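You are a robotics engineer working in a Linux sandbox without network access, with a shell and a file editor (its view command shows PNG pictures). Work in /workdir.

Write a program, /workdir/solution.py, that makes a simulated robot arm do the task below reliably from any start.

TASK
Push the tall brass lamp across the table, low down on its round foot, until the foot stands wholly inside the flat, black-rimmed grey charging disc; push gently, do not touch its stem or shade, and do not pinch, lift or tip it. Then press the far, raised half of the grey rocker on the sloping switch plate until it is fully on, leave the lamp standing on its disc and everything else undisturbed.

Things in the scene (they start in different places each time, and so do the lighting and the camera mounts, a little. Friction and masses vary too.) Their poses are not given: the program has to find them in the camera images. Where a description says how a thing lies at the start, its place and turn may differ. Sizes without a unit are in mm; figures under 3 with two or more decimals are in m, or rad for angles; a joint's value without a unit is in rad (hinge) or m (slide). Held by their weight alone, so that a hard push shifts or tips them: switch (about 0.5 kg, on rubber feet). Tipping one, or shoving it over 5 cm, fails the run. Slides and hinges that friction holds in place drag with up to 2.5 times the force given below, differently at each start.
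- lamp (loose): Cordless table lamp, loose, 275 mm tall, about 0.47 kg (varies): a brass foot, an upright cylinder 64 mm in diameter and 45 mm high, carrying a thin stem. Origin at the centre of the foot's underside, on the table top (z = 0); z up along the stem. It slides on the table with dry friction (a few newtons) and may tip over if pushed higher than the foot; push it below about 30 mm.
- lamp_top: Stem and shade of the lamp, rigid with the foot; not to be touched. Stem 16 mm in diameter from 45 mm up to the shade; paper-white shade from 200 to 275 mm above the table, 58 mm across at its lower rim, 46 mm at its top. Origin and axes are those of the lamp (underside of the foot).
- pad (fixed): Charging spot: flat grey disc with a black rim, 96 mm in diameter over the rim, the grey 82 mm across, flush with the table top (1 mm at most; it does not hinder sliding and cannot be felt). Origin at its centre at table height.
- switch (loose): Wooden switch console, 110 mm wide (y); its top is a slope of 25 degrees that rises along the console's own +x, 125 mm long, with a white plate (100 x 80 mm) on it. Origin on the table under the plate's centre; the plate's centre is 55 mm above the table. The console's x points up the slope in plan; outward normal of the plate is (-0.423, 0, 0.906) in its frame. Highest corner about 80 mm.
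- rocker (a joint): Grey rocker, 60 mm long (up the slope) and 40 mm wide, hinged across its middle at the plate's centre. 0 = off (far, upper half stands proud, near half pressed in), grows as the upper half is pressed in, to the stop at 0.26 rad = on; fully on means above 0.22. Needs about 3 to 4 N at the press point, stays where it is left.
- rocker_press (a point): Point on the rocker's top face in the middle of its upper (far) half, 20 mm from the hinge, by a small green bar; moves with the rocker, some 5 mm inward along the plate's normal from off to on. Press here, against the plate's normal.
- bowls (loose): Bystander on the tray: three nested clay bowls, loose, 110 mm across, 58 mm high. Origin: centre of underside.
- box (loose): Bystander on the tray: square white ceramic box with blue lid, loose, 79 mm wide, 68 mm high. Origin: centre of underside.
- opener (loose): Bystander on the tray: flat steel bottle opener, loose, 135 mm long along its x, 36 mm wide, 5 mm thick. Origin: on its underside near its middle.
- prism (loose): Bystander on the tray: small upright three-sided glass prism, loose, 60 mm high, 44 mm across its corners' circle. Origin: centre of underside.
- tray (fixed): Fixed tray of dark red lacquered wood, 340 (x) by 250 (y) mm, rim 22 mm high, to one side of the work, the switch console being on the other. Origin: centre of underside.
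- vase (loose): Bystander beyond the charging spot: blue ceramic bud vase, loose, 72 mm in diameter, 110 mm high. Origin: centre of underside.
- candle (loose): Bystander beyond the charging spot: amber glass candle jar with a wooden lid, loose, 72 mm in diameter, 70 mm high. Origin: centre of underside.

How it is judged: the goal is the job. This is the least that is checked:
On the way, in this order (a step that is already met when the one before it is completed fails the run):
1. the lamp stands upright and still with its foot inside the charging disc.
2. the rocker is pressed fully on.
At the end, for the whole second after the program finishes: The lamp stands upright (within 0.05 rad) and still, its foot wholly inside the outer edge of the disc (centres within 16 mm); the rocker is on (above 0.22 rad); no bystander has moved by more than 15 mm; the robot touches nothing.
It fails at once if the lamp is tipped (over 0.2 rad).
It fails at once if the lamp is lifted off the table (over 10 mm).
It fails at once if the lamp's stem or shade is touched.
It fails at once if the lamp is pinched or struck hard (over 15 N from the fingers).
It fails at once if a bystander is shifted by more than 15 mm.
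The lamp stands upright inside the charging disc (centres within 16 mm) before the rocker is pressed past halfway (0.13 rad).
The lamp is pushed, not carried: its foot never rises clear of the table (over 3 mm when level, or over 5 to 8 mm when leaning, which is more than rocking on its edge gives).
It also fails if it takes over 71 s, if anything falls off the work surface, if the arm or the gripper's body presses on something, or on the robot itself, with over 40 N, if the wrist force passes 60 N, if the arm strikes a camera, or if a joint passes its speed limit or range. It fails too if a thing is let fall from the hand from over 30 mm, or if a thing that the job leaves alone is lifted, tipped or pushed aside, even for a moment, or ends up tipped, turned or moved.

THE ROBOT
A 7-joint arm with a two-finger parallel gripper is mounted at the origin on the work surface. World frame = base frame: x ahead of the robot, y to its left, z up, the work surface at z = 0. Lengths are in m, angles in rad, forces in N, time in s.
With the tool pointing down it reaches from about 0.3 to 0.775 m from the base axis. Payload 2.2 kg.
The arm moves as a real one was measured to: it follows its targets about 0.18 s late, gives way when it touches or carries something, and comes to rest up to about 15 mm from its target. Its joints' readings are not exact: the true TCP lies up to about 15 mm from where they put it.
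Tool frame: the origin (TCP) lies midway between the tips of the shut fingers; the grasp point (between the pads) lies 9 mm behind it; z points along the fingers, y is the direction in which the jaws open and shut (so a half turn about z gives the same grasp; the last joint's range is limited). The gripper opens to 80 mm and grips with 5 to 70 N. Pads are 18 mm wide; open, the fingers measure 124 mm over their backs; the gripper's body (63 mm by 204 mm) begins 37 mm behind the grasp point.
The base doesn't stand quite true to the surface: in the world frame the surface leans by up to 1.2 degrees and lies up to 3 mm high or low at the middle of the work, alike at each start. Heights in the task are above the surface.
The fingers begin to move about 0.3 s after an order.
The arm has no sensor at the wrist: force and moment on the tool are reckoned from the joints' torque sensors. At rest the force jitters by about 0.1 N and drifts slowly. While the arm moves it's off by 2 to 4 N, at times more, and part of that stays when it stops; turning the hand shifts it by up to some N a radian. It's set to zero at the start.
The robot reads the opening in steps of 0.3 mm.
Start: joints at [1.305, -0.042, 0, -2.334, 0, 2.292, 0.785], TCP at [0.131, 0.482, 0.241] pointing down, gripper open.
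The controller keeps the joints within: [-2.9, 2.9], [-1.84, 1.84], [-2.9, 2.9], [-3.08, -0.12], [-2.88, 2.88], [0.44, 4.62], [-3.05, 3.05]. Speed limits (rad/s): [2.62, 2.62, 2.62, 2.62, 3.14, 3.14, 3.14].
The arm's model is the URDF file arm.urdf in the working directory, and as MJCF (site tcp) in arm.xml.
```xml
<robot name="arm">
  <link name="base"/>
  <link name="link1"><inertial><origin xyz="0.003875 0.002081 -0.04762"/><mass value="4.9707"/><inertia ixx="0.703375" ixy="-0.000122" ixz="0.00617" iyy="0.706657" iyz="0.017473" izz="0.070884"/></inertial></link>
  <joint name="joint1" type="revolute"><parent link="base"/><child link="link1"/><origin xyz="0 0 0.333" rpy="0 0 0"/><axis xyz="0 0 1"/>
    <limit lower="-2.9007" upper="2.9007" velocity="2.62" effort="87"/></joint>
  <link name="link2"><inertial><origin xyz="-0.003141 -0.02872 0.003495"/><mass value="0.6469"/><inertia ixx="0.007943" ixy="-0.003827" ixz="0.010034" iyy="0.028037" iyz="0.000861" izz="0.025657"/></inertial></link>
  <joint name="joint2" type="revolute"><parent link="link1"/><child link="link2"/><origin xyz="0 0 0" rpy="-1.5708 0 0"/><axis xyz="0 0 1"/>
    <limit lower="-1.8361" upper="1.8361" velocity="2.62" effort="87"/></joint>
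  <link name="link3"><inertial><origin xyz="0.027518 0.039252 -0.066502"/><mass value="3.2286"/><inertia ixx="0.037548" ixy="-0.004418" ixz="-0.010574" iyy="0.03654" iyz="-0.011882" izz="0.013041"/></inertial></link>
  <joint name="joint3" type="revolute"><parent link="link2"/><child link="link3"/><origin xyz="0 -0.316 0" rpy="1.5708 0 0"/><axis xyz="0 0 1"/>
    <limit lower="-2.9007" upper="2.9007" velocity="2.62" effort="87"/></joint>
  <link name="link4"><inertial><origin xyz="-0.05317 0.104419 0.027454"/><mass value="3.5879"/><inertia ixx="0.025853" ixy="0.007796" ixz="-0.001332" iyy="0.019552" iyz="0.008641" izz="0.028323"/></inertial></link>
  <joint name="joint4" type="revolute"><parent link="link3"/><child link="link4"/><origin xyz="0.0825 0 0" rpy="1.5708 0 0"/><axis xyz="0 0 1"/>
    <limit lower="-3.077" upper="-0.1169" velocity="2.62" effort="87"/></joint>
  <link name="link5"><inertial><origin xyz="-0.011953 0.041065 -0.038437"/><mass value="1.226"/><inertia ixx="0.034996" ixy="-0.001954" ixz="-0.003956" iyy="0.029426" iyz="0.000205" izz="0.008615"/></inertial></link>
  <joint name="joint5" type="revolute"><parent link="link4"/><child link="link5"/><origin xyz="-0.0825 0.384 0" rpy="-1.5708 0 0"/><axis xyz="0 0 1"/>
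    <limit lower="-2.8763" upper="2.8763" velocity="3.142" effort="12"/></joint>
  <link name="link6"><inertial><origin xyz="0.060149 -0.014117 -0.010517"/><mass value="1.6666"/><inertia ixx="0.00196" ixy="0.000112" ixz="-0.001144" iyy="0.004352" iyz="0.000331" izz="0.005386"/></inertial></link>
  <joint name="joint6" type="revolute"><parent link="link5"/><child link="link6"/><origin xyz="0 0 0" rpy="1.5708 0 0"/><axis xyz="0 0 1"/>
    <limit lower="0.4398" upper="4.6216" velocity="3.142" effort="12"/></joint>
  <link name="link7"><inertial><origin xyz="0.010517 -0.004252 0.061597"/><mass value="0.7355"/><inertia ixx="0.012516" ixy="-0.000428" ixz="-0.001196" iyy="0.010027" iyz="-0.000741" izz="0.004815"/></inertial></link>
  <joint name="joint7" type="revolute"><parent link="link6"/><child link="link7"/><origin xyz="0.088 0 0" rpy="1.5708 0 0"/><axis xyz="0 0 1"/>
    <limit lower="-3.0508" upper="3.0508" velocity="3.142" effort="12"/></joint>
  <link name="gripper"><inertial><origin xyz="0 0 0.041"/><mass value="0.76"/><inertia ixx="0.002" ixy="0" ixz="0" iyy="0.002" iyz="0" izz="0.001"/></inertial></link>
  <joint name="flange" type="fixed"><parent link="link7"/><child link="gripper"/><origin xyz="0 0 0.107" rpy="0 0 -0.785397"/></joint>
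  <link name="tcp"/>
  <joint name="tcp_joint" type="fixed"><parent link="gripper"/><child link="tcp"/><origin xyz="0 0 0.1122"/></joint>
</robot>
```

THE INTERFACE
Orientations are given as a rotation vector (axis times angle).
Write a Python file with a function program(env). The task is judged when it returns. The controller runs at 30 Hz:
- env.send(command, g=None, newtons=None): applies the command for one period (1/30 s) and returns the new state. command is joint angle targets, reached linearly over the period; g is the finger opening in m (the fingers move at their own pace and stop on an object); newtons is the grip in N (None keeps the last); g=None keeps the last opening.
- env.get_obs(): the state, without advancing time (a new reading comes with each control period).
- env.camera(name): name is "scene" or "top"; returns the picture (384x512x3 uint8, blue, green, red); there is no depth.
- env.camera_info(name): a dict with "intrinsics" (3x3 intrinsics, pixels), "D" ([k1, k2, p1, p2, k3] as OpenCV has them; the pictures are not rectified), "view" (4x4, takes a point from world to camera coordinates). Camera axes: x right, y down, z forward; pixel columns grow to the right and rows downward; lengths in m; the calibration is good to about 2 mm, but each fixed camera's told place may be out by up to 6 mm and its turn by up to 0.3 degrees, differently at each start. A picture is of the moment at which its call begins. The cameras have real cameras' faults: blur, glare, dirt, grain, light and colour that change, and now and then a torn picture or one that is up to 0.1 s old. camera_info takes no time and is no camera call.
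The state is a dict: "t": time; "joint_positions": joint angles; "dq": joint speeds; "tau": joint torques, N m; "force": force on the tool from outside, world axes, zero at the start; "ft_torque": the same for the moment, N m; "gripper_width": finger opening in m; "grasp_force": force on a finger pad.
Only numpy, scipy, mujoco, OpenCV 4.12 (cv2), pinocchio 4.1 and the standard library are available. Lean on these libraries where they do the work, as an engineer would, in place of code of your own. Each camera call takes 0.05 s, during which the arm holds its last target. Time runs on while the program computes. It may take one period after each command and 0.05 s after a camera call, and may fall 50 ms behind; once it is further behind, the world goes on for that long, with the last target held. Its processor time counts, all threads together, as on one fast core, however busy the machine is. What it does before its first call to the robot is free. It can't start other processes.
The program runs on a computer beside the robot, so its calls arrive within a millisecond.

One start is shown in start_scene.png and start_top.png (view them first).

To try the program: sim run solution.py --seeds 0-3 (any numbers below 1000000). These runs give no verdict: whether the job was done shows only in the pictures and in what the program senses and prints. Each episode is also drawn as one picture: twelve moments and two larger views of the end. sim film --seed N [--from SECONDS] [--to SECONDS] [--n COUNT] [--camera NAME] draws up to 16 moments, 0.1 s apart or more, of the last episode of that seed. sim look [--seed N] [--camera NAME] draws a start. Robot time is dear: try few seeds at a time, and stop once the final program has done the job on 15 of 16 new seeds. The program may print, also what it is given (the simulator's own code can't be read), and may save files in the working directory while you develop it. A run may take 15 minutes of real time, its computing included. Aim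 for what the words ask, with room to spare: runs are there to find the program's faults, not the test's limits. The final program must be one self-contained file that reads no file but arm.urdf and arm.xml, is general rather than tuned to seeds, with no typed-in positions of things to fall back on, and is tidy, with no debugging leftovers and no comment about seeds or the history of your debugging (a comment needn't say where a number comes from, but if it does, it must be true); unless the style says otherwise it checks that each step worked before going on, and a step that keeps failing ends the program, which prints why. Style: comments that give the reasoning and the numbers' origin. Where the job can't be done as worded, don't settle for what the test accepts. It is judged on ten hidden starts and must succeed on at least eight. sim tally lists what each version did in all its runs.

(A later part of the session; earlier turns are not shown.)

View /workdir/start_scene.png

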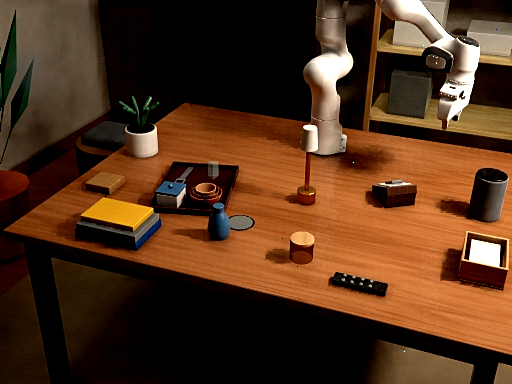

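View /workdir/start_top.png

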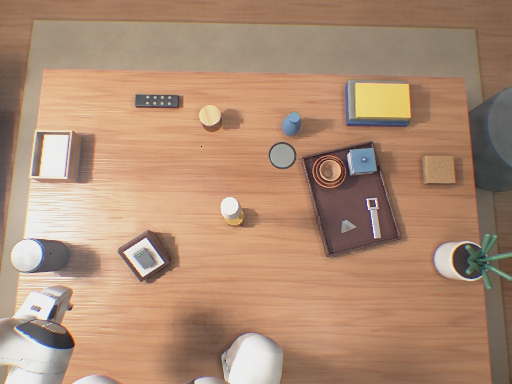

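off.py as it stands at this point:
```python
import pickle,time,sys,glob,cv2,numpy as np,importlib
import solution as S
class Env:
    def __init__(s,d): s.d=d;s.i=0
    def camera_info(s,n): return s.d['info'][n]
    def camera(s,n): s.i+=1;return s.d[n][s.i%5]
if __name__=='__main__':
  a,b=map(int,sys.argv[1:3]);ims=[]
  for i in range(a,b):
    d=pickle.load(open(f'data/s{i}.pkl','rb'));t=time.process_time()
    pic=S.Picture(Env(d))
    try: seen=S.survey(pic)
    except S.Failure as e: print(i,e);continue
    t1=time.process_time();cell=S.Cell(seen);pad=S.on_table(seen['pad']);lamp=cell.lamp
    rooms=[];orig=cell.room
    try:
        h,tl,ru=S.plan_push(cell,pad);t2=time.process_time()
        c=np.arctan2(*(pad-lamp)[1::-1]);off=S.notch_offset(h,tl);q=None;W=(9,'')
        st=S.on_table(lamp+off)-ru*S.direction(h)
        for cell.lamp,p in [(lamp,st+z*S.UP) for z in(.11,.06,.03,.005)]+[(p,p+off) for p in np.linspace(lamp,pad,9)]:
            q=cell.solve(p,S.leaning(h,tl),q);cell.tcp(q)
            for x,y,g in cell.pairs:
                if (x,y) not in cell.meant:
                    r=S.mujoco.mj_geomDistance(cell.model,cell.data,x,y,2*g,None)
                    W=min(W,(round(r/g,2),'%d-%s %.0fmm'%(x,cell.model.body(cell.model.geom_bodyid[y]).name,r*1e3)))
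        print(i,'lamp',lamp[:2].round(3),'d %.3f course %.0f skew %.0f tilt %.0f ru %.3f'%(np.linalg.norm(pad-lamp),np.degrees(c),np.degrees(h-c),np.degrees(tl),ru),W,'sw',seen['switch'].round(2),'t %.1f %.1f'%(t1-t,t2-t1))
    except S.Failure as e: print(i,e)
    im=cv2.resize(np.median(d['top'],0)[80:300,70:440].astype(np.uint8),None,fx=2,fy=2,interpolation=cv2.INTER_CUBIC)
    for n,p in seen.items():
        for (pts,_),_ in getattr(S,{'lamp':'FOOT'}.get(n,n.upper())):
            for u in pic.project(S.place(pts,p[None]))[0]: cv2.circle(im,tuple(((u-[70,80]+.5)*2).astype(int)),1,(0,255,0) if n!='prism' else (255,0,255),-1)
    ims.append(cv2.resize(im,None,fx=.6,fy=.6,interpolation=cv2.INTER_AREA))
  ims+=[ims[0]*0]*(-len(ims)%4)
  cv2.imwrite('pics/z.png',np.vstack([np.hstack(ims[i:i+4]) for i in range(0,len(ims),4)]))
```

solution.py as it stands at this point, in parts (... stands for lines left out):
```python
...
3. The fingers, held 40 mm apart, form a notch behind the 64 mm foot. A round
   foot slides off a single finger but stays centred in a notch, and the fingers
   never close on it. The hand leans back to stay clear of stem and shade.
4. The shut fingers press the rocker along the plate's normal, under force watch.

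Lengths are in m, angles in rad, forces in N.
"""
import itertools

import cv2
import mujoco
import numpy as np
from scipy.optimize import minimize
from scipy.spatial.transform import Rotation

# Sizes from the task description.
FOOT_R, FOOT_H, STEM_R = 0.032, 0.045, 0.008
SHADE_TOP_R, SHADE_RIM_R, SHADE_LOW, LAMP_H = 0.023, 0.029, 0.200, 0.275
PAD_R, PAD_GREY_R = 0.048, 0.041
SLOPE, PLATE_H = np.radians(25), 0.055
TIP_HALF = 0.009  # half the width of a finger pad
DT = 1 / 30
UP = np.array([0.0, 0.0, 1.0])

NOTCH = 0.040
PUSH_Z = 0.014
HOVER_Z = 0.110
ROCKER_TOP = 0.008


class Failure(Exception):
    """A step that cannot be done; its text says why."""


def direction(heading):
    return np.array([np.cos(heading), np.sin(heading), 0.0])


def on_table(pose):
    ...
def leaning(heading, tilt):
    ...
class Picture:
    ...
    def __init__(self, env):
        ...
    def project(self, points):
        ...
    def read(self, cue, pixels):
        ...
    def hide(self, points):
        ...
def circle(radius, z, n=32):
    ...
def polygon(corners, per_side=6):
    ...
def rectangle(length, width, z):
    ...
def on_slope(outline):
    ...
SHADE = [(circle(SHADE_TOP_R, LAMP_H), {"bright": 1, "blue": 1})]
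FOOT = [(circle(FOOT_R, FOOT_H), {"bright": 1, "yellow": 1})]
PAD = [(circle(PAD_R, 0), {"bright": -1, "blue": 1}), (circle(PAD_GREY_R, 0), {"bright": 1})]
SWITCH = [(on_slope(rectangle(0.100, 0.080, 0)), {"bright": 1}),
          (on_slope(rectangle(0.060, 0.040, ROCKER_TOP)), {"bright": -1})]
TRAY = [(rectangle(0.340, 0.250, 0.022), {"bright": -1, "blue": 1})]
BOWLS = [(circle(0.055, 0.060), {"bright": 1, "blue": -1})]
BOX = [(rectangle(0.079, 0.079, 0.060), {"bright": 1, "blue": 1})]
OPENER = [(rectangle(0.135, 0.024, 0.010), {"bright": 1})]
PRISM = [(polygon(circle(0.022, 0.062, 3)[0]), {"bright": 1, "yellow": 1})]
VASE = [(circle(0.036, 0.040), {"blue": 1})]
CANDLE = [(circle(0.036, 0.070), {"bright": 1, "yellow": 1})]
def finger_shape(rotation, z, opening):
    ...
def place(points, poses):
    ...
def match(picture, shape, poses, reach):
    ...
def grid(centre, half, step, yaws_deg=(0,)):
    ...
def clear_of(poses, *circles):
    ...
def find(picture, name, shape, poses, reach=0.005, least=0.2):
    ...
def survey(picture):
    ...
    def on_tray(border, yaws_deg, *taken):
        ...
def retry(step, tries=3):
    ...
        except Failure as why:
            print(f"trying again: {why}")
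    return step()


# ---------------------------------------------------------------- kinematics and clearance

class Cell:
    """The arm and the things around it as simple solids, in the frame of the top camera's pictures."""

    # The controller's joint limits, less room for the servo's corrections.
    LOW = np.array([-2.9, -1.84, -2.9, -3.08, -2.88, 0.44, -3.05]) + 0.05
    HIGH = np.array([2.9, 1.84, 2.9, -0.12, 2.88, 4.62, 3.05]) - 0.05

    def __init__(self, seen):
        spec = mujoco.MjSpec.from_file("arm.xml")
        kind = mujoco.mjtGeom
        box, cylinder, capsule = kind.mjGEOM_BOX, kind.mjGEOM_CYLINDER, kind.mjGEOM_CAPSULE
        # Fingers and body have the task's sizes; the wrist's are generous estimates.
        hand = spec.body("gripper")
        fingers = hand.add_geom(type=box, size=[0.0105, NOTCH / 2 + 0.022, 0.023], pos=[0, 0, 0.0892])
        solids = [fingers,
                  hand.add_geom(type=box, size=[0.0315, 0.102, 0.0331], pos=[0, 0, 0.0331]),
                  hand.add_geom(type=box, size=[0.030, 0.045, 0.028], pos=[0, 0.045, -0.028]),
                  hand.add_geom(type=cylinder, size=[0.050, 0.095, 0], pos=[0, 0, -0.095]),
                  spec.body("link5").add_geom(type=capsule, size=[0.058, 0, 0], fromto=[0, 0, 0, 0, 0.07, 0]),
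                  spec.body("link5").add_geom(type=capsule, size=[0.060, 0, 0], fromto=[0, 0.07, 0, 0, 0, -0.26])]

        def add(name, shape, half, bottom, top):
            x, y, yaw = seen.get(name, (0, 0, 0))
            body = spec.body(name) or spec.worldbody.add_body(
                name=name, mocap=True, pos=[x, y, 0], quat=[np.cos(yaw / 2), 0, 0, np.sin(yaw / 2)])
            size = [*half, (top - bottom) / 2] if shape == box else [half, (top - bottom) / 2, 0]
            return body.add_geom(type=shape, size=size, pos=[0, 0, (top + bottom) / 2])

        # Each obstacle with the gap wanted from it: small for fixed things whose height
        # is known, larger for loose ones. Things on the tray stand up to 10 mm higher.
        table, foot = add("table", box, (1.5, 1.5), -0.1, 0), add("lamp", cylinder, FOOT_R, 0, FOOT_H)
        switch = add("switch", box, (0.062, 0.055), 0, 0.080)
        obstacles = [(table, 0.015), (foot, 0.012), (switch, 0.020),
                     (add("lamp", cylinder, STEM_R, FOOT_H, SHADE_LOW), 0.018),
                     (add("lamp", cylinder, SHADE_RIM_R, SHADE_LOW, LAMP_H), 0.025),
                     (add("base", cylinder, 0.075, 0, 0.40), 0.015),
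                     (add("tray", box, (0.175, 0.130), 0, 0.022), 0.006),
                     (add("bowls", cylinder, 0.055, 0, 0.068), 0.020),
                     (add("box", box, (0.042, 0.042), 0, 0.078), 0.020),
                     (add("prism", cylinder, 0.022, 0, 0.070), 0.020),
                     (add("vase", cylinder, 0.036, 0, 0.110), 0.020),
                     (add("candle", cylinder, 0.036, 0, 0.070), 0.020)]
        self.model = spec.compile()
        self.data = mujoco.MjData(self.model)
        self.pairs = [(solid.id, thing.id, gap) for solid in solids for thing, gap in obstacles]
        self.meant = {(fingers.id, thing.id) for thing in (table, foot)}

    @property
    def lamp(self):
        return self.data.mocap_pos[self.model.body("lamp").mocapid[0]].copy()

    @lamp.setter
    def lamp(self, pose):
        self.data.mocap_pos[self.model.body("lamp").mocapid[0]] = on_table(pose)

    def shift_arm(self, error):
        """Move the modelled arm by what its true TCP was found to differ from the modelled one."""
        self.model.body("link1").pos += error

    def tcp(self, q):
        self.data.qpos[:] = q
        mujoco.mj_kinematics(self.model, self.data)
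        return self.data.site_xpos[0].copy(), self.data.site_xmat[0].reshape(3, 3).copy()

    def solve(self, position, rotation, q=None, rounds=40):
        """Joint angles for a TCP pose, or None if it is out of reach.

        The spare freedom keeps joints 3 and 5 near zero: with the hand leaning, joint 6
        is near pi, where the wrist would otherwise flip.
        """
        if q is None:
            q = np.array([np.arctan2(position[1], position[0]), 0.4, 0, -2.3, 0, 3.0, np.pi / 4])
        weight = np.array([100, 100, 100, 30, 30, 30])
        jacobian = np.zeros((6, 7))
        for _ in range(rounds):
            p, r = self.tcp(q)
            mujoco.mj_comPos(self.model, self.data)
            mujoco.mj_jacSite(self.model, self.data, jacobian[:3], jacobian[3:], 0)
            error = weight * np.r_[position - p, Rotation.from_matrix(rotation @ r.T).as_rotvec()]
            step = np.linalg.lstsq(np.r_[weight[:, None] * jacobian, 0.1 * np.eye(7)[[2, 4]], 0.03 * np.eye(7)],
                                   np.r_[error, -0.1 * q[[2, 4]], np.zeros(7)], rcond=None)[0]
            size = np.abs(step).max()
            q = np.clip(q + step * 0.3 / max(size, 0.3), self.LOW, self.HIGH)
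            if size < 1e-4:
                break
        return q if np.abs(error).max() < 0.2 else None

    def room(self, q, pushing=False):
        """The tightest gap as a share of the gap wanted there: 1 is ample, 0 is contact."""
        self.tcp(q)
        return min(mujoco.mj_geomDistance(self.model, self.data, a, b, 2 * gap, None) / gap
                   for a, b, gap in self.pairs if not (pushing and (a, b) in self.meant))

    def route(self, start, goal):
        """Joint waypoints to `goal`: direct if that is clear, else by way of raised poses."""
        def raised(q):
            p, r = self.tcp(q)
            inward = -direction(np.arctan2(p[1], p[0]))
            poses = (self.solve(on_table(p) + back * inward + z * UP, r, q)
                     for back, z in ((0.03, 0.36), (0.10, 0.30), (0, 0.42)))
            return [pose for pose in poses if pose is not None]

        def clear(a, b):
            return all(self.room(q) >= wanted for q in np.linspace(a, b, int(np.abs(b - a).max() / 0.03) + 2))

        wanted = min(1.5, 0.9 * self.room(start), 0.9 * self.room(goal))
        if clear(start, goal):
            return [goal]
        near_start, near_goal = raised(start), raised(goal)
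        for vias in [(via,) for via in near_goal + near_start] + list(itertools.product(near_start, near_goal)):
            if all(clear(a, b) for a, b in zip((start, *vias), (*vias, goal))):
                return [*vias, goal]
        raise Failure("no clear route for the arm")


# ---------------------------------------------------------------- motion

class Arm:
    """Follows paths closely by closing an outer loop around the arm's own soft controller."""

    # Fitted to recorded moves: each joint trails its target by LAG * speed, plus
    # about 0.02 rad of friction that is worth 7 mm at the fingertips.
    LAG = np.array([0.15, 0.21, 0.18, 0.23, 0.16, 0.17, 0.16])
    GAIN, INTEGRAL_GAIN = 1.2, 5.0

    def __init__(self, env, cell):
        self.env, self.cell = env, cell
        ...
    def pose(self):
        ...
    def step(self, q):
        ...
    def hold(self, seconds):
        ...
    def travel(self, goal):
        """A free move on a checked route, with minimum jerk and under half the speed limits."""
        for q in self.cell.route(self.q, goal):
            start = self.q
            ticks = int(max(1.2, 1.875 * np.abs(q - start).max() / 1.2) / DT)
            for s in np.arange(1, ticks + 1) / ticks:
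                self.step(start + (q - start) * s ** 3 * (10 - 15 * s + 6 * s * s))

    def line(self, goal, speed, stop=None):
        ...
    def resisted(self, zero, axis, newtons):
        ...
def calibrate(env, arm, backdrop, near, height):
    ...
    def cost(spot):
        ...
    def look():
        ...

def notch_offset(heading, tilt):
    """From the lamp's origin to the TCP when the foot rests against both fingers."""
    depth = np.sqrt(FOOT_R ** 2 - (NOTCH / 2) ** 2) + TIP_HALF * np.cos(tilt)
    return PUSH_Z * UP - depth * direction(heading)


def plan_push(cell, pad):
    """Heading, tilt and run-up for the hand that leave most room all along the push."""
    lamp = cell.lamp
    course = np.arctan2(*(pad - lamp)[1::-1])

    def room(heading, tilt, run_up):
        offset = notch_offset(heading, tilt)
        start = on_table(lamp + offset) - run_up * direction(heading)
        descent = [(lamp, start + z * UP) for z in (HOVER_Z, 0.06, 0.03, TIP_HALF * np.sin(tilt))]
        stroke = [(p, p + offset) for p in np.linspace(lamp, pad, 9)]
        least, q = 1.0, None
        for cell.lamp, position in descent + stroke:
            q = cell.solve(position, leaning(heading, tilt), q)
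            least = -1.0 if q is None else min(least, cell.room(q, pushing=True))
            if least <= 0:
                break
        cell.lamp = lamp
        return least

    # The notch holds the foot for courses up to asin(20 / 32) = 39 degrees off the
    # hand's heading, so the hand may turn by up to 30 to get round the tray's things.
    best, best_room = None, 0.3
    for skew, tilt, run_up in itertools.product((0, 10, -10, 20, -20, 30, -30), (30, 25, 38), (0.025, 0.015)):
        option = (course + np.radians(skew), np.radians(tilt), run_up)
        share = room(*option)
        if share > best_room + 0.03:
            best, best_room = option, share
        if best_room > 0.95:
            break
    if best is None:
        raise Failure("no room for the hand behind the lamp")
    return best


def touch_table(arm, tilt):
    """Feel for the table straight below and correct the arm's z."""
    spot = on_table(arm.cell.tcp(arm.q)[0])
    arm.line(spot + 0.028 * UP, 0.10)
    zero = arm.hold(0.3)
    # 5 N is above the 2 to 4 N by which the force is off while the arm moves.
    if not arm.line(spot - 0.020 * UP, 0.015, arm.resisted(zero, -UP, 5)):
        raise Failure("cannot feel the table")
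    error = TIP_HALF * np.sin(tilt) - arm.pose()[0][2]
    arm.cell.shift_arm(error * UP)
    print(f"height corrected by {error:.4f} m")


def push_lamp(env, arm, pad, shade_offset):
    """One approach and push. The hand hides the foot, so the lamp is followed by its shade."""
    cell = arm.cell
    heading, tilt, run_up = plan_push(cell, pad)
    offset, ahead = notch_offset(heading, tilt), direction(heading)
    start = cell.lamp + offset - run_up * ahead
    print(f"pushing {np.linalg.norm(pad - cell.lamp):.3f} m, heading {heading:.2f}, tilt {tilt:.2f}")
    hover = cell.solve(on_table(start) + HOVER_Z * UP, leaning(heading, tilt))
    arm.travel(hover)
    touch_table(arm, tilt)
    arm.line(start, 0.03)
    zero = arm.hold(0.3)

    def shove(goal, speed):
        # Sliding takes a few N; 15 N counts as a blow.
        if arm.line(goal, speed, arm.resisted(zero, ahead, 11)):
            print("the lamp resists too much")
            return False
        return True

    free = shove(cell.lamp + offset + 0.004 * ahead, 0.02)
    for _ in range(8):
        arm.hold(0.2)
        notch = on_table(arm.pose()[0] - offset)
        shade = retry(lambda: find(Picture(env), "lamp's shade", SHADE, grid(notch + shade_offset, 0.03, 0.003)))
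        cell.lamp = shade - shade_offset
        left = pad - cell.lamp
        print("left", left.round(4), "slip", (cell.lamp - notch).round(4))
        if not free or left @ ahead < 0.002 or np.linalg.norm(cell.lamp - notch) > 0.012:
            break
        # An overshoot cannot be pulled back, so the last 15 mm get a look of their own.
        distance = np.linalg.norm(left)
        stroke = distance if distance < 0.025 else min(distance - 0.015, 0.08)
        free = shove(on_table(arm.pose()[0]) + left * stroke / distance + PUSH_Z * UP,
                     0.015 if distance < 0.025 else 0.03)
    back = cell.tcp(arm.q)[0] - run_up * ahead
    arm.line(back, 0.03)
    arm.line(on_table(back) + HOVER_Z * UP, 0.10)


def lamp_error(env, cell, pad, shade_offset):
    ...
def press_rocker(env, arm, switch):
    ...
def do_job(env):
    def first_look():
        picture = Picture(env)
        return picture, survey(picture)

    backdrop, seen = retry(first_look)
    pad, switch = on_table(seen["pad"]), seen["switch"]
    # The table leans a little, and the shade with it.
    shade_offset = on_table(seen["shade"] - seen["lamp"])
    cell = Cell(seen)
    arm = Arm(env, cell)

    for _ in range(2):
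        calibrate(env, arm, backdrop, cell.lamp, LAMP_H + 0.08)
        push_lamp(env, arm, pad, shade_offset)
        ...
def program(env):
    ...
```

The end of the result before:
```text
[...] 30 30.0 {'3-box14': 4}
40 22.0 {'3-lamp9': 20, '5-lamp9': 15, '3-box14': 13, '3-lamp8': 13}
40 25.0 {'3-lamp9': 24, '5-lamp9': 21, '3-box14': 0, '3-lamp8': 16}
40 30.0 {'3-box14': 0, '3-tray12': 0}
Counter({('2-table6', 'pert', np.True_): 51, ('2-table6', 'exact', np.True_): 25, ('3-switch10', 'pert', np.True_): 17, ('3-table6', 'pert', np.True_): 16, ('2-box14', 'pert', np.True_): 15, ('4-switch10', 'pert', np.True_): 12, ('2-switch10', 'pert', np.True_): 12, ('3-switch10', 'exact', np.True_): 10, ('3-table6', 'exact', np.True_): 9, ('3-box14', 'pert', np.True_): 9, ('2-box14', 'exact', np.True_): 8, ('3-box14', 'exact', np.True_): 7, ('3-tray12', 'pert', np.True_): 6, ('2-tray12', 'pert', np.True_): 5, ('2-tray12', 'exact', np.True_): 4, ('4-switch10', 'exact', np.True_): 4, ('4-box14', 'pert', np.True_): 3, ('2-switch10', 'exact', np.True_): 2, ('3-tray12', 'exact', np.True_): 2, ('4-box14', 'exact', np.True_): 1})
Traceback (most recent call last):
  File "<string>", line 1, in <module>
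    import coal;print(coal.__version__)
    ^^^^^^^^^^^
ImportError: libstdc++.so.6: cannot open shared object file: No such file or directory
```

```bash
cd /workdir; python3 - <<'E'
s=open('solution.py').read()
a=s.index('        kind = mujoco.mjtGeom'); b=s.index('        self.model = spec.compile()')
s=s[:a]+'''        kind = mujoco.mjtGeom

        def prism(body, half, bottom, top, y=0.0):
            """A solid along the body's z: a cylinder for one `half` size, a block for two."""
            pos, half_height = [0, y, (top + bottom) / 2], (top - bottom) / 2
            if np.isscalar(half):
                return body.add_geom(type=kind.mjGEOM_CYLINDER, size=[half, half_height, 0], pos=pos)
            # A mesh, because MuJoCo's box-to-box distance is at times zero for boxes well apart.
            corners = np.array(list(itertools.product((-1, 1), repeat=3))) * [*half, half_height]
            mesh = spec.add_mesh(name=f"block{len(spec.meshes)}", uservert=corners.ravel())
            return body.add_geom(type=kind.mjGEOM_MESH, meshname=mesh.name, pos=pos)

        def thing(name, half, bottom, top):
            x, y, yaw = seen.get(name, (0, 0, 0))
            body = spec.body(name) or spec.worldbody.add_body(
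                name=name, mocap=True, pos=[x, y, 0], quat=[np.cos(yaw / 2), 0, 0, np.sin(yaw / 2)])
            return prism(body, half, bottom, top)

        # Fingers and body have the task's sizes; those of the wrist and forearm are estimates.
        hand, forearm = spec.body("gripper"), spec.body("link5")
        fingers = prism(hand, (0.0105, NOTCH / 2 + 0.022), 0.0662, 0.1122)
        solids = [fingers,
                  prism(hand, (0.0315, 0.102), 0, 0.0662),
                  prism(hand, (0.030, 0.045), -0.056, 0, y=0.045),
                  prism(hand, 0.050, -0.190, 0),
                  forearm.add_geom(type=kind.mjGEOM_CAPSULE, size=[0.058, 0, 0], fromto=[0, 0, 0, 0, 0.07, 0]),
                  forearm.add_geom(type=kind.mjGEOM_CAPSULE, size=[0.060, 0, 0], fromto=[0, 0.07, 0, 0, 0, -0.26])]
        # Each obstacle with the gap wanted from it: small for the fixed tray, whose height
        # is known, larger for loose things. Those on the tray are allowed 10 mm for its floor.
        table = spec.worldbody.add_geom(type=kind.mjGEOM_PLANE, size=[0, 0, 1])
        foot = thing("lamp", FOOT_R, 0, FOOT_H)
        obstacles = [(table, 0.015), (foot, 0.012),
                     (thing("lamp", STEM_R, FOOT_H, SHADE_LOW), 0.018),
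                     (thing("lamp", SHADE_RIM_R, SHADE_LOW, LAMP_H), 0.025),
                     (thing("base", 0.075, 0, 0.400), 0.015),
                     (thing("switch", (0.062, 0.055), 0, 0.080), 0.020),
                     (thing("tray", (0.175, 0.130), 0, 0.022), 0.006),
                     (thing("bowls", 0.055, 0, 0.068), 0.020),
                     (thing("box", (0.042, 0.042), 0, 0.078), 0.020),
                     (thing("prism", 0.022, 0, 0.070), 0.020),
                     (thing("vase", 0.036, 0, 0.110), 0.020),
                     (thing("candle", 0.036, 0, 0.070), 0.020)]
'''+s[b:]
s=s.replace('def prism(body','def solid(body').replace('prism(hand','solid(hand').replace('return prism(body','return solid(body').replace('solids = [','parts = [')
s=s.replace('[(solid.id, thing.id, gap) for solid in solids for thing, gap in obstacles]','[(part.id, obstacle.id, gap) for part in parts for obstacle, gap in obstacles]').replace('{(fingers.id, thing.id) for thing in (table, foot)}','{(fingers.id, table.id), (fingers.id, foot.id)}')
s=s.replace('''                  forearm.add_geom''','''                 forearm.add_geom''').replace('''                  solid(hand''','''                 solid(hand''')
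a=s.index('def plan_push'); b=s.index('def touch_table')
s=s[:a]+'''def plan_leg(cell, start, end, floor):
    """The hand's heading, tilt and run-up for one straight push, and the room they leave.

    Returns (floor, None) if no choice leaves more room than `floor`.
    """
    course = np.arctan2(*(end - start)[1::-1])
    lamp, best = cell.lamp, None
    # The notch holds the foot on courses up to asin(20 / 32) = 39 degrees off the hand's
    # heading, so the hand may be turned by 24 to get round the things on the tray.
    for skew, (tilt, run_up) in itertools.product((0, 12, -12, 24, -24), ((30, 0.025), (27, 0.015))):
        heading, tilt = course + np.radians(skew), np.radians(tilt)
        offset = notch_offset(heading, tilt)
        behind = on_table(start + offset) - run_up * direction(heading)
        descent = [(start, behind + z * UP) for z in (TIP_HALF * np.sin(tilt), 0.03, 0.06, HOVER_Z)]
        stroke = [(p, p + offset) for p in np.linspace(start, end, 9)]
        room, q = 1.0, None
        for cell.lamp, position in descent + stroke:
            q = cell.solve(position, leaning(heading, tilt), q)
            room = 0.0 if q is None else min(room, cell.room(q, pushing=True))
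            if room <= floor:
                break
        else:
            floor, best = room, Leg(end, heading, tilt, run_up)
        if floor >= AMPLE:
            break
    cell.lamp = lamp
    return floor, best


def plan_push(cell, pad):
    """One straight leg to the disc or, if the hand has no room for that, two round a corner."""
    lamp = cell.lamp
    room, leg = plan_leg(cell, lamp, pad, 0.4)
    legs = [leg] if leg else None
    course = np.arctan2(*(pad - lamp)[1::-1])
    for turn, length in itertools.product((20, -20, 40, -40, 60, -60), (0.04, 0.07, 0.10)):
        if room >= AMPLE:
            break
        corner = lamp + length * direction(course + np.radians(turn))
        first_room, first = plan_leg(cell, lamp, corner, room)
        second_room, second = plan_leg(cell, corner, pad, room) if first else (0, None)
        if second:
            room, legs = min(first_room, second_room), [first, second]
    if legs is None:
        raise Failure("no room for the hand behind the lamp")
    return legs


'''+s[b:]
s=s.replace('import itertools\n','import itertools\nfrom collections import namedtuple\n').replace('ROCKER_TOP = 0.008\n','ROCKER_TOP = 0.008\nAMPLE = 0.85\n\nLeg = namedtuple("Leg", "end heading tilt run_up")\n')
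s=s.replace('def push_lamp(env, arm, pad, shade_offset)','def push_lamp(env, arm, leg, shade_offset)').replace('heading, tilt, run_up = plan_push(cell, pad)','end, heading, tilt, run_up = leg').replace('norm(pad - cell.lamp):.3f','norm(end - cell.lamp):.3f').replace('left = pad - cell.lamp','left = end - cell.lamp')
s=s.replace('        push_lamp(env, arm, pad, shade_offset)\n','        for leg in plan_push(cell, pad):\n            push_lamp(env, arm, leg, shade_offset)\n')
open('solution.py','w').write(s)
s=open('off.py').read()
a=s.index('        h,tl,ru=');b=s.index('    except S.Failure as e: print(i,e)\n    im')
s=s[:a]+'''        legs=S.plan_push(cell,pad);t2=time.process_time();txt=''
        for end,h,tl,ru in legs:
          c=np.arctan2(*(end-lamp)[1::-1]);off=S.notch_offset(h,tl);q=None;W=(9,'')
          st=S.on_table(lamp+off)-ru*S.direction(h)
          for cell.lamp,p in [(lamp,st+z*S.UP) for z in(.11,.06,.03,.005)]+[(p,p+off) for p in np.linspace(lamp,end,9)]:
            q=cell.solve(p,S.leaning(h,tl),q);cell.tcp(q)
            for x,y,g in cell.pairs:
                if (x,y) not in cell.meant:
                    r=S.mujoco.mj_geomDistance(cell.model,cell.data,x,y,2*g,None)
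                    W=min(W,(round(r/g,2),'%d-%s %.0fmm'%(x,cell.model.body(cell.model.geom_bodyid[y]).name,r*1e3)))
          txt+='%s d %.3f course %.0f skew %.0f tilt %.0f %s | '%(lamp[:2].round(2),np.linalg.norm(end-lamp),np.degrees(c),np.degrees(h-c),np.degrees(tl),W);lamp=end
        print(i,txt,'sw',seen['switch'].round(2),'t %.1f %.1f'%(t1-t,t2-t1))
'''+s[b:]
open('off.py','w').write(s)
E
python3 fz.py | tail -1; OMP_NUM_THREADS=1 python3 off.py 0 20
cat > dev.py <<'E'
import sys,pickle,zlib,time; sys.path.insert(0,'/workdir')
import numpy as np, solution as S, builtins
class Wrap:
    def __init__(s,e): s.e=e;s.L=[];s.P=[];s.arm=None
    def __getattr__(s,n): return getattr(s.e,n)
    def send(s,q,g=None,newtons=None):
        o=s.e.send(q,g,newtons);s.L.append((np.array(q),s.arm.q.copy(),o,s.arm.cell.model.body('link1').pos.copy()));return o
    def camera(s,n):
        im=s.e.camera(n);s.P.append((len(s.L),n,im));return im
def program(env):
    w=Wrap(env);init=S.Arm.__init__;info={n:env.camera_info(n) for n in('top','scene')};X={}
    def i2(a,*k): init(a,*k);w.arm=a
    S.Arm.__init__=i2
    sv=S.survey
    def s2(p): X['seen']=sv(p);return X['seen']
    S.survey=s2
    S.print=lambda *a:builtins.print('%.1f'%env.get_obs()['t'],*a)
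    X['scene0']=[env.camera('scene') for i in range(3)]
    try: S.program(w)
    finally:
        X['end']={n:[env.camera(n) for i in range(5)] for n in info}
        name='data/r%04d.pkl'%(zlib.crc32(info['top']['view'].tobytes())%10000);print(name)
        pickle.dump((w.L,w.P,info,X),open(name,'wb'))
E
sim run dev.py --seeds 0
```

```text
Counter({('4-switch11', 'pert', np.True_): 19, ('4-box14', 'exact', np.True_): 13, ('4-box14', 'pert', np.True_): 11, ('3-switch11', 'pert', np.True_): 10, ('4-tray12', 'pert', np.True_): 10, ('4-switch11', 'exact', np.True_): 9, ('3-box14', 'pert', np.True_): 9, ('3-switch11', 'exact', np.True_): 8, ('5-switch11', 'pert', np.True_): 8, ('5-switch11', 'exact', np.True_): 6, ('3-tray12', 'pert', np.True_): 6, ('3-box14', 'exact', np.True_): 3, ('4-tray12', 'exact', np.True_): 3, ('3-tray12', 'exact', np.True_): 2, ('5-box14', 'pert', np.True_): 1, ('5-box14', 'exact', np.True_): 1})
0 [0.47 0.06] d 0.194 course 7 skew 0 tilt 30 (1.14, '4-lamp 20mm') |  sw [ 0.46 -0.26  0.1 ] t 1.2 0.0
1 [0.56 0.08] d 0.112 course -52 skew 0 tilt 30 (1.14, '4-lamp 20mm') |  sw [ 0.51 -0.27  0.02] t 1.3 0.0
2 [ 0.52 -0.07] d 0.177 course 41 skew 0 tilt 27 (0.99, '4-lamp 18mm') |  sw [0.5  0.39 0.11] t 1.1 0.0
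3 [0.44 0.02] d 0.185 course -11 skew 0 tilt 30 (1.14, '4-lamp 20mm') |  sw [ 0.48 -0.26  0.07] t 1.1 0.0
4 [ 0.47 -0.08] d 0.178 course 17 skew -12 tilt 30 (0.92, '4-bowls 18mm') |  sw [0.51 0.42 0.22] t 1.2 0.1
5 [0.57 0.05] d 0.090 course -57 skew 0 tilt 30 (1.14, '4-lamp 20mm') |  sw [0.36 0.4  0.19] t 1.2 0.0
6 [0.56 0.07] d 0.113 course -22 skew 0 tilt 30 (0.95, '4-vase 19mm') |  sw [ 0.52 -0.29 -0.17] t 1.2 0.0
7 [0.52 0.12] d 0.120 course -23 skew 0 tilt 30 (1.14, '4-lamp 20mm') |  sw [ 0.62  0.34 -0.41] t 1.4 0.0
8 [0.45 0.08] d 0.240 course -25 skew 0 tilt 30 (1.14, '4-lamp 20mm') |  sw [ 0.39 -0.36 -0.37] t 1.2 0.0
9 [0.62 0.03] d 0.071 course 49 skew 0 tilt 30 (1.14, '4-lamp 20mm') |  sw [ 0.48 -0.34  0.11] t 1.2 0.0
10 [ 0.5  -0.06] d 0.145 course -5 skew 0 tilt 30 (1.14, '4-lamp 20mm') |  sw [ 0.39 -0.29 -0.05] t 1.2 0.0
11 [0.55 0.05] d 0.077 course 30 skew 0 tilt 30 (1.14, '4-lamp 20mm') |  sw [ 0.41 -0.29 -0.34] t 1.2 0.0
12 [0.57 0.13] d 0.070 course -29 skew 12 tilt 30 (1.05, '4-box 21mm') | [0.63 0.1 ] d 0.146 course -87 skew 0 tilt 27 (0.92, '6-box 18mm') |  sw [ 0.59 -0.34 -0.25] t 1.2 1.2
13 [0.42 0.09] d 0.207 course 2 skew 0 tilt 27 (0.99, '4-lamp 18mm') |  sw [0.38 0.35 0.03] t 1.4 0.1
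14 [ 0.54 -0.07] d 0.137 course 37 skew 0 tilt 30 (1.14, '4-lamp 20mm') |  sw [ 0.44 -0.44  0.16] t 1.5 0.0
15 [ 0.46 -0.06] d 0.188 course -2 skew 0 tilt 30 (1.14, '4-lamp 20mm') |  sw [ 0.5   0.38 -0.09] t 1.3 0.0
16 [0.49 0.05] d 0.216 course -43 skew 0 tilt 30 (1.14, '4-lamp 20mm') |  sw [ 0.65  0.27 -0.37] t 1.3 0.0
17 [ 0.46 -0.02] d 0.163 course 1 skew 0 tilt 30 (1.14, '4-lamp 20mm') |  sw [ 0.5  -0.34 -0.13] t 1.4 0.0
18 [0.53 0.08] d 0.158 course -26 skew 0 tilt 30 (1.14, '4-lamp 20mm') |  sw [ 0.46 -0.27 -0.09] t 1.4 0.0
19 [ 0.49 -0.04] d 0.175 course 30 skew 0 tilt 30 (1.14, '4-lamp 20mm') |  sw [0.41 0.38 0.32] t 1.2 0.0
seed 0: ran (6.56 s, 0.34 s of it while the program computed)
  peaks (forces smoothed over 0.04 s; joint_speed as a share of its limit): {'wrist_N': 2.78, 'joint_speed': 0.54}
  printed:
    4.8 fingertips corrected by [-0.0004  0.0012] m
    4.8 pushing 0.194 m, heading 0.12, tilt 0.52
    4.8 stopped: no clear route for the arm
    data/r2181.pkl
seed 0 drawn, picture: /workdir/pics/film_24_0.png
1 run
```

```bash
cd /workdir; python3 - <<'E'
s=open('solution.py').read()
a=s.index('class Cell:'); b=s.index('    def shift_arm')
s=s[:a]+'''def block(low, high):
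    """Points about 10 mm apart on the faces of a block, as balls (x, y, z, radius 0)."""
    axes = [np.linspace(a, b, round((b - a) / 0.01) + 1) for a, b in zip(low, high)]
    points = np.stack(np.meshgrid(*axes, [0]), axis=-1).reshape(-1, 4)
    return points[((points[:, :3] == low) | (points[:, :3] == high)).any(axis=1)]


def capsule(a, b, radius):
    return np.linspace([*a, radius], [*b, radius], 8)


class Cell:
    """The arm and the things around it, in the frame of the top camera's pictures.

    The arm is a set of balls and each thing an upright solid, so gaps have a closed
    form. (mj_geomDistance at times gives zero for blocks that are well apart.)
    """

    # The controller's joint limits, less room for the servo's corrections.
    LOW = np.array([-2.9, -1.84, -2.9, -3.08, -2.88, 0.44, -3.05]) + 0.05
    HIGH = np.array([2.9, 1.84, 2.9, -0.12, 2.88, 4.62, 3.05]) - 0.05

    # In the frames of the links. Fingers and body have the task's sizes; those of
    # the wrist, its side knob and the forearm are estimates.
    FINGERS = block((-0.0105, -NOTCH / 2 - 0.022, 0.0662), (0.0105, NOTCH / 2 + 0.022, 0.1122))
    BALLS = {"gripper": np.r_[FINGERS,
                              block((-0.0315, -0.102, 0), (0.0315, 0.102, 0.0662)),
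                              capsule((0, 0, -0.03), (0, 0, -0.15), 0.052),
                              capsule((0, 0, -0.028), (0, 0.06, -0.028), 0.033)],
             "link5": np.r_[capsule((0, 0, 0), (0, 0.07, 0), 0.058), capsule((0, 0.07, 0), (0, 0, -0.26), 0.060)]}

    # Name, half length, half width, radius, bottom, top, and the gap wanted: small for the
    # fixed tray, larger for loose things. Those on the tray are allowed 10 mm for its floor.
    SOLIDS = [("table", 2, 2, 0, -1, 0, 0.015),
              ("lamp", 0, 0, FOOT_R, 0, FOOT_H, 0.012),
              ("lamp", 0, 0, STEM_R, FOOT_H, SHADE_LOW, 0.018),
              ("lamp", 0, 0, SHADE_RIM_R, SHADE_LOW, LAMP_H, 0.025),
              ("base", 0, 0, 0.075, 0, 0.400, 0.015),
              ("switch", 0.062, 0.055, 0, 0, 0.080, 0.020),
              ("tray", 0.170, 0.125, 0.005, 0, 0.022, 0.006),
              ("bowls", 0, 0, 0.055, 0, 0.068, 0.020),
              ("box", 0.040, 0.040, 0.002, 0, 0.078, 0.020),
              ("prism", 0, 0, 0.022, 0, 0.070, 0.020),
              ("vase", 0, 0, 0.036, 0, 0.110, 0.020),
              ("candle", 0, 0, 0.036, 0, 0.070, 0.020)]

    def __init__(self, seen):
        self.model = mujoco.MjModel.from_xml_path("arm.xml")
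        self.data = mujoco.MjData(self.model)
        self.poses = dict(seen, table=np.zeros(3), base=np.zeros(3))
        self.sizes = np.array([solid[1:] for solid in self.SOLIDS]).T[..., None]

    @property
    def lamp(self):
        return on_table(self.poses["lamp"])

    @lamp.setter
    def lamp(self, pose):
        self.poses["lamp"] = on_table(pose)

'''+s[b:]
a=s.index('        self.tcp(q)\n        return min(mujoco'); b=s.index('    def route')
s=s[:a]+'''        self.tcp(q)
        links = [(self.data.body(name), balls) for name, balls in self.BALLS.items()]
        x, y, z, ball = np.concatenate([np.c_[b[:, :3] @ link.xmat.reshape(3, 3).T + link.xpos, b[:, 3]]
                                        for link, b in links]).T
        x0, y0, yaw = np.array([self.poses[solid[0]] for solid in self.SOLIDS]).T[..., None]
        half_length, half_width, radius, bottom, top, wanted = self.sizes
        along = np.abs(np.cos(yaw) * (x - x0) + np.sin(yaw) * (y - y0)) - half_length
        across = np.abs(np.cos(yaw) * (y - y0) - np.sin(yaw) * (x - x0)) - half_width
        level = np.sqrt(along.clip(0) ** 2 + across.clip(0) ** 2) - radius
        shares = (np.sqrt(level.clip(0) ** 2 + np.maximum(bottom - z, z - top).clip(0) ** 2) - ball) / wanted
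        if pushing:  # the fingers are then meant to touch the table and the foot
            shares[:2, :len(self.FINGERS)] = np.inf
        return shares.min()

'''+s[b:]
open('solution.py','w').write(s)
s=open('off.py').read()
a=s.index('            q=cell.solve(p,S.leaning');b=s.index("          txt+=")
s=s[:a]+'''            q=cell.solve(p,S.leaning(h,tl),q);W=min(W,(float(round(cell.room(q,True),2)),''))
'''+s[b:]
open('off.py','w').write(s)
E
cat > dry.py <<'E'
"""Kinematic dry run of all planning on recorded starts: ideal arm, no contact."""
from off import *
import builtins
class Fake(Env):
    def __init__(s,d): Env.__init__(s,d);s.q=d['obs']['joint_positions'];s.t=0
    def get_obs(s): return {'joint_positions':s.q,'force':np.zeros(3),'gripper_width':.04,'t':s.t}
def run(i):
    d=pickle.load(open(f'data/s{i}.pkl','rb'));env=Fake(d);t0=time.process_time();log=[];st={'v':0,'room':9}
    def step(a,q):
        st['v']=max(st['v'],np.abs(q-a.q).max()*30);a.q=env.q=q;env.t+=1/30;a.state=env.get_obs()
    S.Arm.step=step
    def touch(a,tilt): a.line(S.on_table(a.pose()[0])+.0045*S.UP,.05)
    S.touch_table=touch
    def find(p,name,shape,poses,**k): return poses.mean(0) if 'cell' in st else FIND(p,name,shape,poses,**k)
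    S.find=find
    def init(c,seen): INIT(c,seen);st['cell']=c
    S.Cell.__init__=init
    def route(c,a,b):
        r=ROUTE(c,a,b);log.append('%d:%s'%(len(r),c.tcp(b)[0].round(2)));return r
    S.Cell.route=route
    out=[];S.print=lambda *a:out.append(a[0]);S.program(env)
    print(i,'T %.0f cpu %.1f v %.2f'%(env.t,time.process_time()-t0,st['v']),*log,[o for o in out if 'stop' in o or 'again' in o])
FIND,INIT,ROUTE=S.find,S.Cell.__init__,S.Cell.route
for i in range(*map(int,sys.argv[1:3])): run(i)
E
OMP_NUM_THREADS=1 python3 dry.py 0 20
```

```text
0 T 4 cpu 1.5 v 1.20 2:[ 0.5  -0.03  0.35] ['stopped: no clear route for the arm']
1 T 4 cpu 1.7 v 1.20 2:[0.62 0.02 0.36] ['stopped: no clear route for the arm']
2 T 3 cpu 1.2 v 1.21 1:[ 0.58 -0.04  0.35] ['stopped: no clear route for the arm']
3 T 3 cpu 1.3 v 1.20 1:[0.5  0.08 0.35] ['stopped: no clear route for the arm']
4 T 3 cpu 1.2 v 1.20 1:[0.53 0.07 0.35] ['stopped: no clear route for the arm']
5 T 36 cpu 2.2 v 1.21 1:[0.54 0.14 0.35] 2:[0.54 0.1  0.11] 1:[0.39 0.46 0.2 ] 1:[0.34 0.4  0.12] ['stopped: cannot feel the rocker']
6 T 3 cpu 1.3 v 1.21 1:[0.59 0.19 0.35] ['stopped: no clear route for the arm']
7 T 4 cpu 1.4 v 1.21 2:[ 0.52 -0.03  0.35] ['stopped: no clear route for the arm']
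8 T 4 cpu 1.3 v 1.21 2:[ 0.51 -0.1   0.35] ['stopped: no clear route for the arm']
9 T 36 cpu 2.0 v 1.22 2:[ 0.56 -0.09  0.35] 2:[ 0.58 -0.01  0.11] 1:[ 0.51 -0.4   0.2 ] 1:[ 0.46 -0.34  0.12] ['stopped: cannot feel the rocker']
10 T 3 cpu 1.3 v 1.20 1:[ 0.5  -0.15  0.35] ['stopped: no clear route for the arm']
11 T 4 cpu 1.3 v 1.20 2:[ 0.52 -0.04  0.35] ['stopped: no clear route for the arm']
12 T 4 cpu 2.2 v 1.20 2:[0.63 0.04 0.36] ['stopped: no clear route for the arm']
13 T 3 cpu 1.4 v 1.21 1:[0.48 0.15 0.35] ['stopped: no clear route for the arm']
14 T 3 cpu 1.6 v 1.20 1:[ 0.51 -0.16  0.35] ['stopped: no clear route for the arm']
15 T 3 cpu 2.2 v 1.21 1:[0.52 0.06 0.35] ['stopped: no clear route for the arm']
16 T 4 cpu 2.1 v 1.20 2:[0.55 0.02 0.35] ['stopped: no clear route for the arm']
17 T 3 cpu 2.3 v 1.21 1:[ 0.49 -0.11  0.35] ['stopped: no clear route for the arm']
18 T 3 cpu 2.2 v 1.21 1:[0.59 0.14 0.35] ['stopped: no clear route for the arm']
19 T 3 cpu 2.2 v 1.20 1:[0.52 0.14 0.35] ['stopped: no clear route for the arm']
```

```bash
cd /workdir; python3 - <<'E'
s=open('solution.py').read()
a=s.index('    def route'); b=s.index('# ---------------------------------------------------------------- motion')
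s=s[:a]+'''    def route(self, start, goal):
        """The shortest clear chain of joint-space moves to `goal`, by at most two waypoints."""
        nodes = [start, goal]
        for q in (start, goal):
            p, r = self.tcp(q)
            bearing, reach = np.arctan2(p[1], p[0]), np.hypot(p[0], p[1])
            # Waypoints are drawn back, lifted over the lamp, or tucked in upright near the base.
            for radius, z, rotation in ((reach - 0.06, p[2] + 0.06, r), (reach, LAMP_H + 0.10, r),
                                        (0.32, 0.22, leaning(bearing, 0)), (0.34, 0.38, leaning(bearing, 0))):
                nodes.append(self.solve(radius * direction(bearing) + z * UP, rotation))
        vias = [i for i in range(2, len(nodes)) if nodes[i] is not None]
        # Fast moves stray more, so they get half as much room again, if their ends have it.
        wanted = min(1.5, 0.9 * self.room(start), 0.9 * self.room(goal))

        def span(a, b):
            return np.abs(nodes[b] - nodes[a]).max()

        @functools.cache
        def clear(a, b):
            return all(self.room(q) >= wanted for q in np.linspace(nodes[a], nodes[b], int(span(a, b) / 0.03) + 2))

        chains = [list(itertools.pairwise((0, *via, 1))) for n in range(3) for via in itertools.permutations(vias, n)]
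        for chain in sorted(chains, key=lambda moves: sum(span(*move) + 0.3 for move in moves)):
            if all(clear(*move) for move in chain):
                return [nodes[b] for _, b in chain]
        raise Failure("no clear route for the arm")


'''+s[b:]
s=s.replace('import itertools\n','import functools\nimport itertools\n')
open('solution.py','w').write(s)
E
OMP_NUM_THREADS=1 python3 dry.py 0 20
```

```text
0 T 4 cpu 3.0 v 1.20 2:[ 0.5  -0.03  0.35] ['stopped: no clear route for the arm']
1 T 13 cpu 3.4 v 1.43 2:[0.62 0.02 0.36] 3:[0.53 0.13 0.11] ['stopped: the arm cannot follow a straight move']
2 T 43 cpu 4.2 v 1.21 1:[ 0.58 -0.04  0.35] 2:[ 0.49 -0.1   0.11] 2:[0.41 0.45 0.2 ] 2:[0.48 0.39 0.12] ['stopped: cannot feel the rocker']
3 T 3 cpu 3.1 v 1.20 1:[0.5  0.08 0.35] ['stopped: no clear route for the arm']
4 T 3 cpu 3.5 v 1.20 1:[0.53 0.07 0.35] ['stopped: no clear route for the arm']
5 T 36 cpu 4.0 v 1.21 1:[0.54 0.14 0.35] 2:[0.54 0.1  0.11] 1:[0.39 0.46 0.2 ] 1:[0.34 0.4  0.12] ['stopped: cannot feel the rocker']
6 T 40 cpu 4.3 v 1.21 1:[0.59 0.19 0.35] 2:[0.51 0.09 0.11] 3:[ 0.46 -0.38  0.2 ] 1:[ 0.5  -0.29  0.12] ['stopped: cannot feel the rocker']
7 T 40 cpu 4.2 v 1.22 2:[ 0.52 -0.03  0.35] 2:[0.47 0.14 0.11] 1:[0.47 0.34 0.2 ] 2:[0.6  0.34 0.12] ['stopped: cannot feel the rocker']
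8 T 47 cpu 4.8 v 1.21 2:[ 0.51 -0.1   0.35] 2:[0.39 0.1  0.11] 3:[ 0.48 -0.39  0.2 ] 1:[ 0.37 -0.36  0.12] ['stopped: cannot feel the rocker']
9 T 35 cpu 4.1 v 1.21 2:[ 0.56 -0.09  0.35] 2:[ 0.58 -0.01  0.11] 1:[ 0.51 -0.4   0.2 ] 1:[ 0.46 -0.34  0.12] ['stopped: cannot feel the rocker']
10 T 3 cpu 3.4 v 1.20 1:[ 0.5  -0.15  0.35] ['stopped: no clear route for the arm']
11 T 34 cpu 4.1 v 1.22 2:[ 0.52 -0.04  0.35] 2:[0.5  0.02 0.11] 1:[ 0.5  -0.32  0.2 ] 1:[ 0.39 -0.29  0.12] ['stopped: cannot feel the rocker']
12 T 38 cpu 6.2 v 1.22 2:[0.63 0.04 0.36] 3:[0.51 0.15 0.11] 1:[0.63 0.14 0.11] ['stopped: no clear route for the arm']
13 T 3 cpu 3.3 v 1.21 1:[0.48 0.15 0.35] ['stopped: no clear route for the arm']
14 T 38 cpu 3.8 v 1.20 1:[ 0.51 -0.16  0.35] 2:[ 0.49 -0.1   0.11] 1:[ 0.41 -0.5   0.2 ] 2:[ 0.42 -0.44  0.12] ['stopped: cannot feel the rocker']
15 T 3 cpu 3.3 v 1.21 1:[0.52 0.06 0.35] ['stopped: no clear route for the arm']
16 T 44 cpu 4.5 v 1.22 2:[0.55 0.02 0.35] 2:[0.45 0.09 0.11] 1:[0.56 0.33 0.2 ] 2:[0.63 0.27 0.12] ['stopped: cannot feel the rocker']
17 T 3 cpu 3.3 v 1.21 1:[ 0.49 -0.11  0.35] ['stopped: no clear route for the arm']
18 T 43 cpu 4.5 v 1.21 1:[0.59 0.14 0.35] 3:[0.47 0.11 0.11] 3:[ 0.55 -0.27  0.2 ] 1:[ 0.44 -0.27  0.12] ['stopped: cannot feel the rocker']
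19 T 43 cpu 4.3 v 1.22 1:[0.52 0.14 0.35] 2:[ 0.44 -0.06  0.11] 2:[0.41 0.44 0.2 ] 1:[0.4  0.38 0.12] ['stopped: cannot feel the rocker']
```

```bash
cd /workdir; python3 - <<'E'
s=open('solution.py').read()
a=s.index('    def route'); b=s.index('# ---------------------------------------------------------------- motion')
s=s[:a]+'''    def route(self, start, goal):
        """Waypoints of the quickest clear chain of joint-space moves from `start` to `goal`."""
        # Fast moves stray more, so they get half as much room again, if their ends have it.
        wanted = min(1.5, 0.9 * self.room(start), 0.9 * self.room(goal))

        @functools.cache
        def clear(a, b):
            count = int(np.abs(nodes[b] - nodes[a]).max() / 0.03) + 2
            poses = np.linspace(nodes[a], nodes[b], count)
            return all(self.room(q) >= wanted for q in (*poses[::6], *poses))  # a coarse pass fails sooner

        nodes = [start, goal]
        if clear(0, 1):
            return [goal]
        for q, turn in itertools.product((start, goal), (0, 0.5, -0.5)):
            p, _ = self.tcp(q)
            bearing = np.arctan2(p[1], p[0]) + turn
            # Waypoints (radius, z, tilt) near either end: tucked in by the base, or above the lamp.
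            for radius, z, tilt in ((0.31, 0.16, 0.15), (0.38, 0.15, 0.5), (0.33, 0.38, 0), (0.50, 0.38, 0.5)):
                via = self.solve(radius * direction(bearing) + z * UP, leaning(bearing, tilt))
                if via is not None and self.room(via) >= wanted:
                    nodes.append(via)
        # Each stop on the way costs about as much time as 0.5 rad of travel.
        cost = cdist(nodes, nodes, "chebyshev") + 0.5
        while True:
            _, towards_goal = dijkstra(cost, indices=1, return_predecessors=True)
            if towards_goal[0] < 0:
                raise Failure("no clear route for the arm")
            chain = [0]
            while chain[-1] != 1:
                chain.append(towards_goal[chain[-1]])
            blocked = next((move for move in itertools.pairwise(chain) if not clear(*move)), None)
            if blocked is None:
                return [nodes[i] for i in chain[1:]]
            cost[blocked] = cost[blocked[::-1]] = np.inf


'''+s[b:]
s=s.replace('from scipy.spatial.transform','from scipy.sparse.csgraph import dijkstra\nfrom scipy.spatial.distance import cdist\nfrom scipy.spatial.transform')
s=s.replace('''        The spare freedom keeps joints 3 and 5 near zero: with the hand leaning, joint 6
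        is near pi, where the wrist would otherwise flip.
        """
''','''        Given `q`, it is the nearest solution. Otherwise the spare freedom keeps joints 3
        and 5 small: with the hand leaning, joint 6 is near pi, where the wrist could flip.
        """
        pull = 0.1 if q is None else 0.0
''').replace('0.1 * np.eye(7)[[2, 4]]','pull * np.eye(7)[[2, 4]]').replace('-0.1 * q[[2, 4]]','-pull * q[[2, 4]]')
s=s.replace('(TIP_HALF * np.sin(tilt), 0.03, 0.06, HOVER_Z)]','(HOVER_Z, 0.06, 0.03, TIP_HALF * np.sin(tilt))]')
s=s.replace('max(1.2, 1.875 * np.abs(q - start).max() / 1.2)','max(1.1, 1.875 * np.abs(q - start).max() / 1.3)')
open('solution.py','w').write(s)
E
OMP_NUM_THREADS=1 python3 dry.py 0 20
```

```text
0 T 3 cpu 3.5 v 1.32 2:[ 0.5  -0.03  0.35] ['stopped: no clear route for the arm']
1 T 42 cpu 4.9 v 1.32 2:[0.62 0.02 0.36] 2:[0.53 0.13 0.11] 3:[ 0.51 -0.36  0.2 ] 1:[ 0.5  -0.27  0.12] ['stopped: cannot feel the rocker']
2 T 41 cpu 4.9 v 1.32 1:[ 0.58 -0.04  0.35] 2:[ 0.49 -0.1   0.11] 2:[0.41 0.45 0.2 ] 2:[0.48 0.39 0.12] ['stopped: cannot feel the rocker']
3 T 3 cpu 3.1 v 1.31 1:[0.5  0.08 0.35] ['stopped: no clear route for the arm']
4 T 3 cpu 3.0 v 1.31 1:[0.53 0.07 0.35] ['stopped: no clear route for the arm']
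5 T 36 cpu 4.0 v 1.32 1:[0.54 0.14 0.35] 2:[0.54 0.1  0.11] 1:[0.39 0.46 0.2 ] 1:[0.34 0.4  0.12] ['stopped: cannot feel the rocker']
6 T 39 cpu 4.3 v 1.32 1:[0.59 0.19 0.35] 2:[0.51 0.09 0.11] 3:[ 0.46 -0.38  0.2 ] 1:[ 0.5  -0.29  0.12] ['stopped: cannot feel the rocker']
7 T 38 cpu 4.7 v 1.32 2:[ 0.52 -0.03  0.35] 2:[0.47 0.14 0.11] 1:[0.47 0.34 0.2 ] 2:[0.6  0.34 0.12] ['stopped: cannot feel the rocker']
8 T 44 cpu 4.8 v 1.32 2:[ 0.51 -0.1   0.35] 2:[0.39 0.1  0.11] 3:[ 0.48 -0.39  0.2 ] 1:[ 0.37 -0.36  0.12] ['stopped: cannot feel the rocker']
9 T 35 cpu 4.1 v 1.32 2:[ 0.56 -0.09  0.35] 2:[ 0.58 -0.01  0.11] 1:[ 0.51 -0.4   0.2 ] 1:[ 0.46 -0.34  0.12] ['stopped: cannot feel the rocker']
10 T 3 cpu 3.2 v 1.31 1:[ 0.5  -0.15  0.35] ['stopped: no clear route for the arm']
11 T 34 cpu 4.2 v 1.32 2:[ 0.52 -0.04  0.35] 2:[0.5  0.02 0.11] 1:[ 0.5  -0.32  0.2 ] 1:[ 0.39 -0.29  0.12] ['stopped: cannot feel the rocker']
12 T 57 cpu 7.9 v 1.31 2:[0.63 0.04 0.36] 2:[0.51 0.15 0.11] 1:[0.63 0.14 0.11] 3:[ 0.56 -0.16  0.2 ] 2:[ 0.58 -0.34  0.12] ['stopped: cannot feel the rocker']
13 T 3 cpu 3.4 v 1.32 1:[0.48 0.15 0.35] ['stopped: no clear route for the arm']
14 T 39 cpu 4.3 v 1.32 1:[ 0.51 -0.16  0.35] 2:[ 0.49 -0.1   0.11] 1:[ 0.41 -0.5   0.2 ] 2:[ 0.42 -0.44  0.12] ['stopped: cannot feel the rocker']
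15 T 3 cpu 3.2 v 1.31 1:[0.52 0.06 0.35] ['stopped: no clear route for the arm']
16 T 42 cpu 5.0 v 1.32 2:[0.55 0.02 0.35] 2:[0.45 0.09 0.11] 1:[0.56 0.33 0.2 ] 2:[0.63 0.27 0.12] ['stopped: cannot feel the rocker']
17 T 3 cpu 3.1 v 1.30 1:[ 0.49 -0.11  0.35] ['stopped: no clear route for the arm']
18 T 40 cpu 4.1 v 1.31 1:[0.59 0.14 0.35] 2:[0.47 0.11 0.11] 3:[ 0.55 -0.27  0.2 ] 1:[ 0.44 -0.27  0.12] ['stopped: cannot feel the rocker']
19 T 41 cpu 4.3 v 1.32 1:[0.52 0.14 0.35] 2:[ 0.44 -0.06  0.11] 3:[0.41 0.44 0.2 ] 1:[0.4  0.38 0.12] ['stopped: cannot feel the rocker']
```

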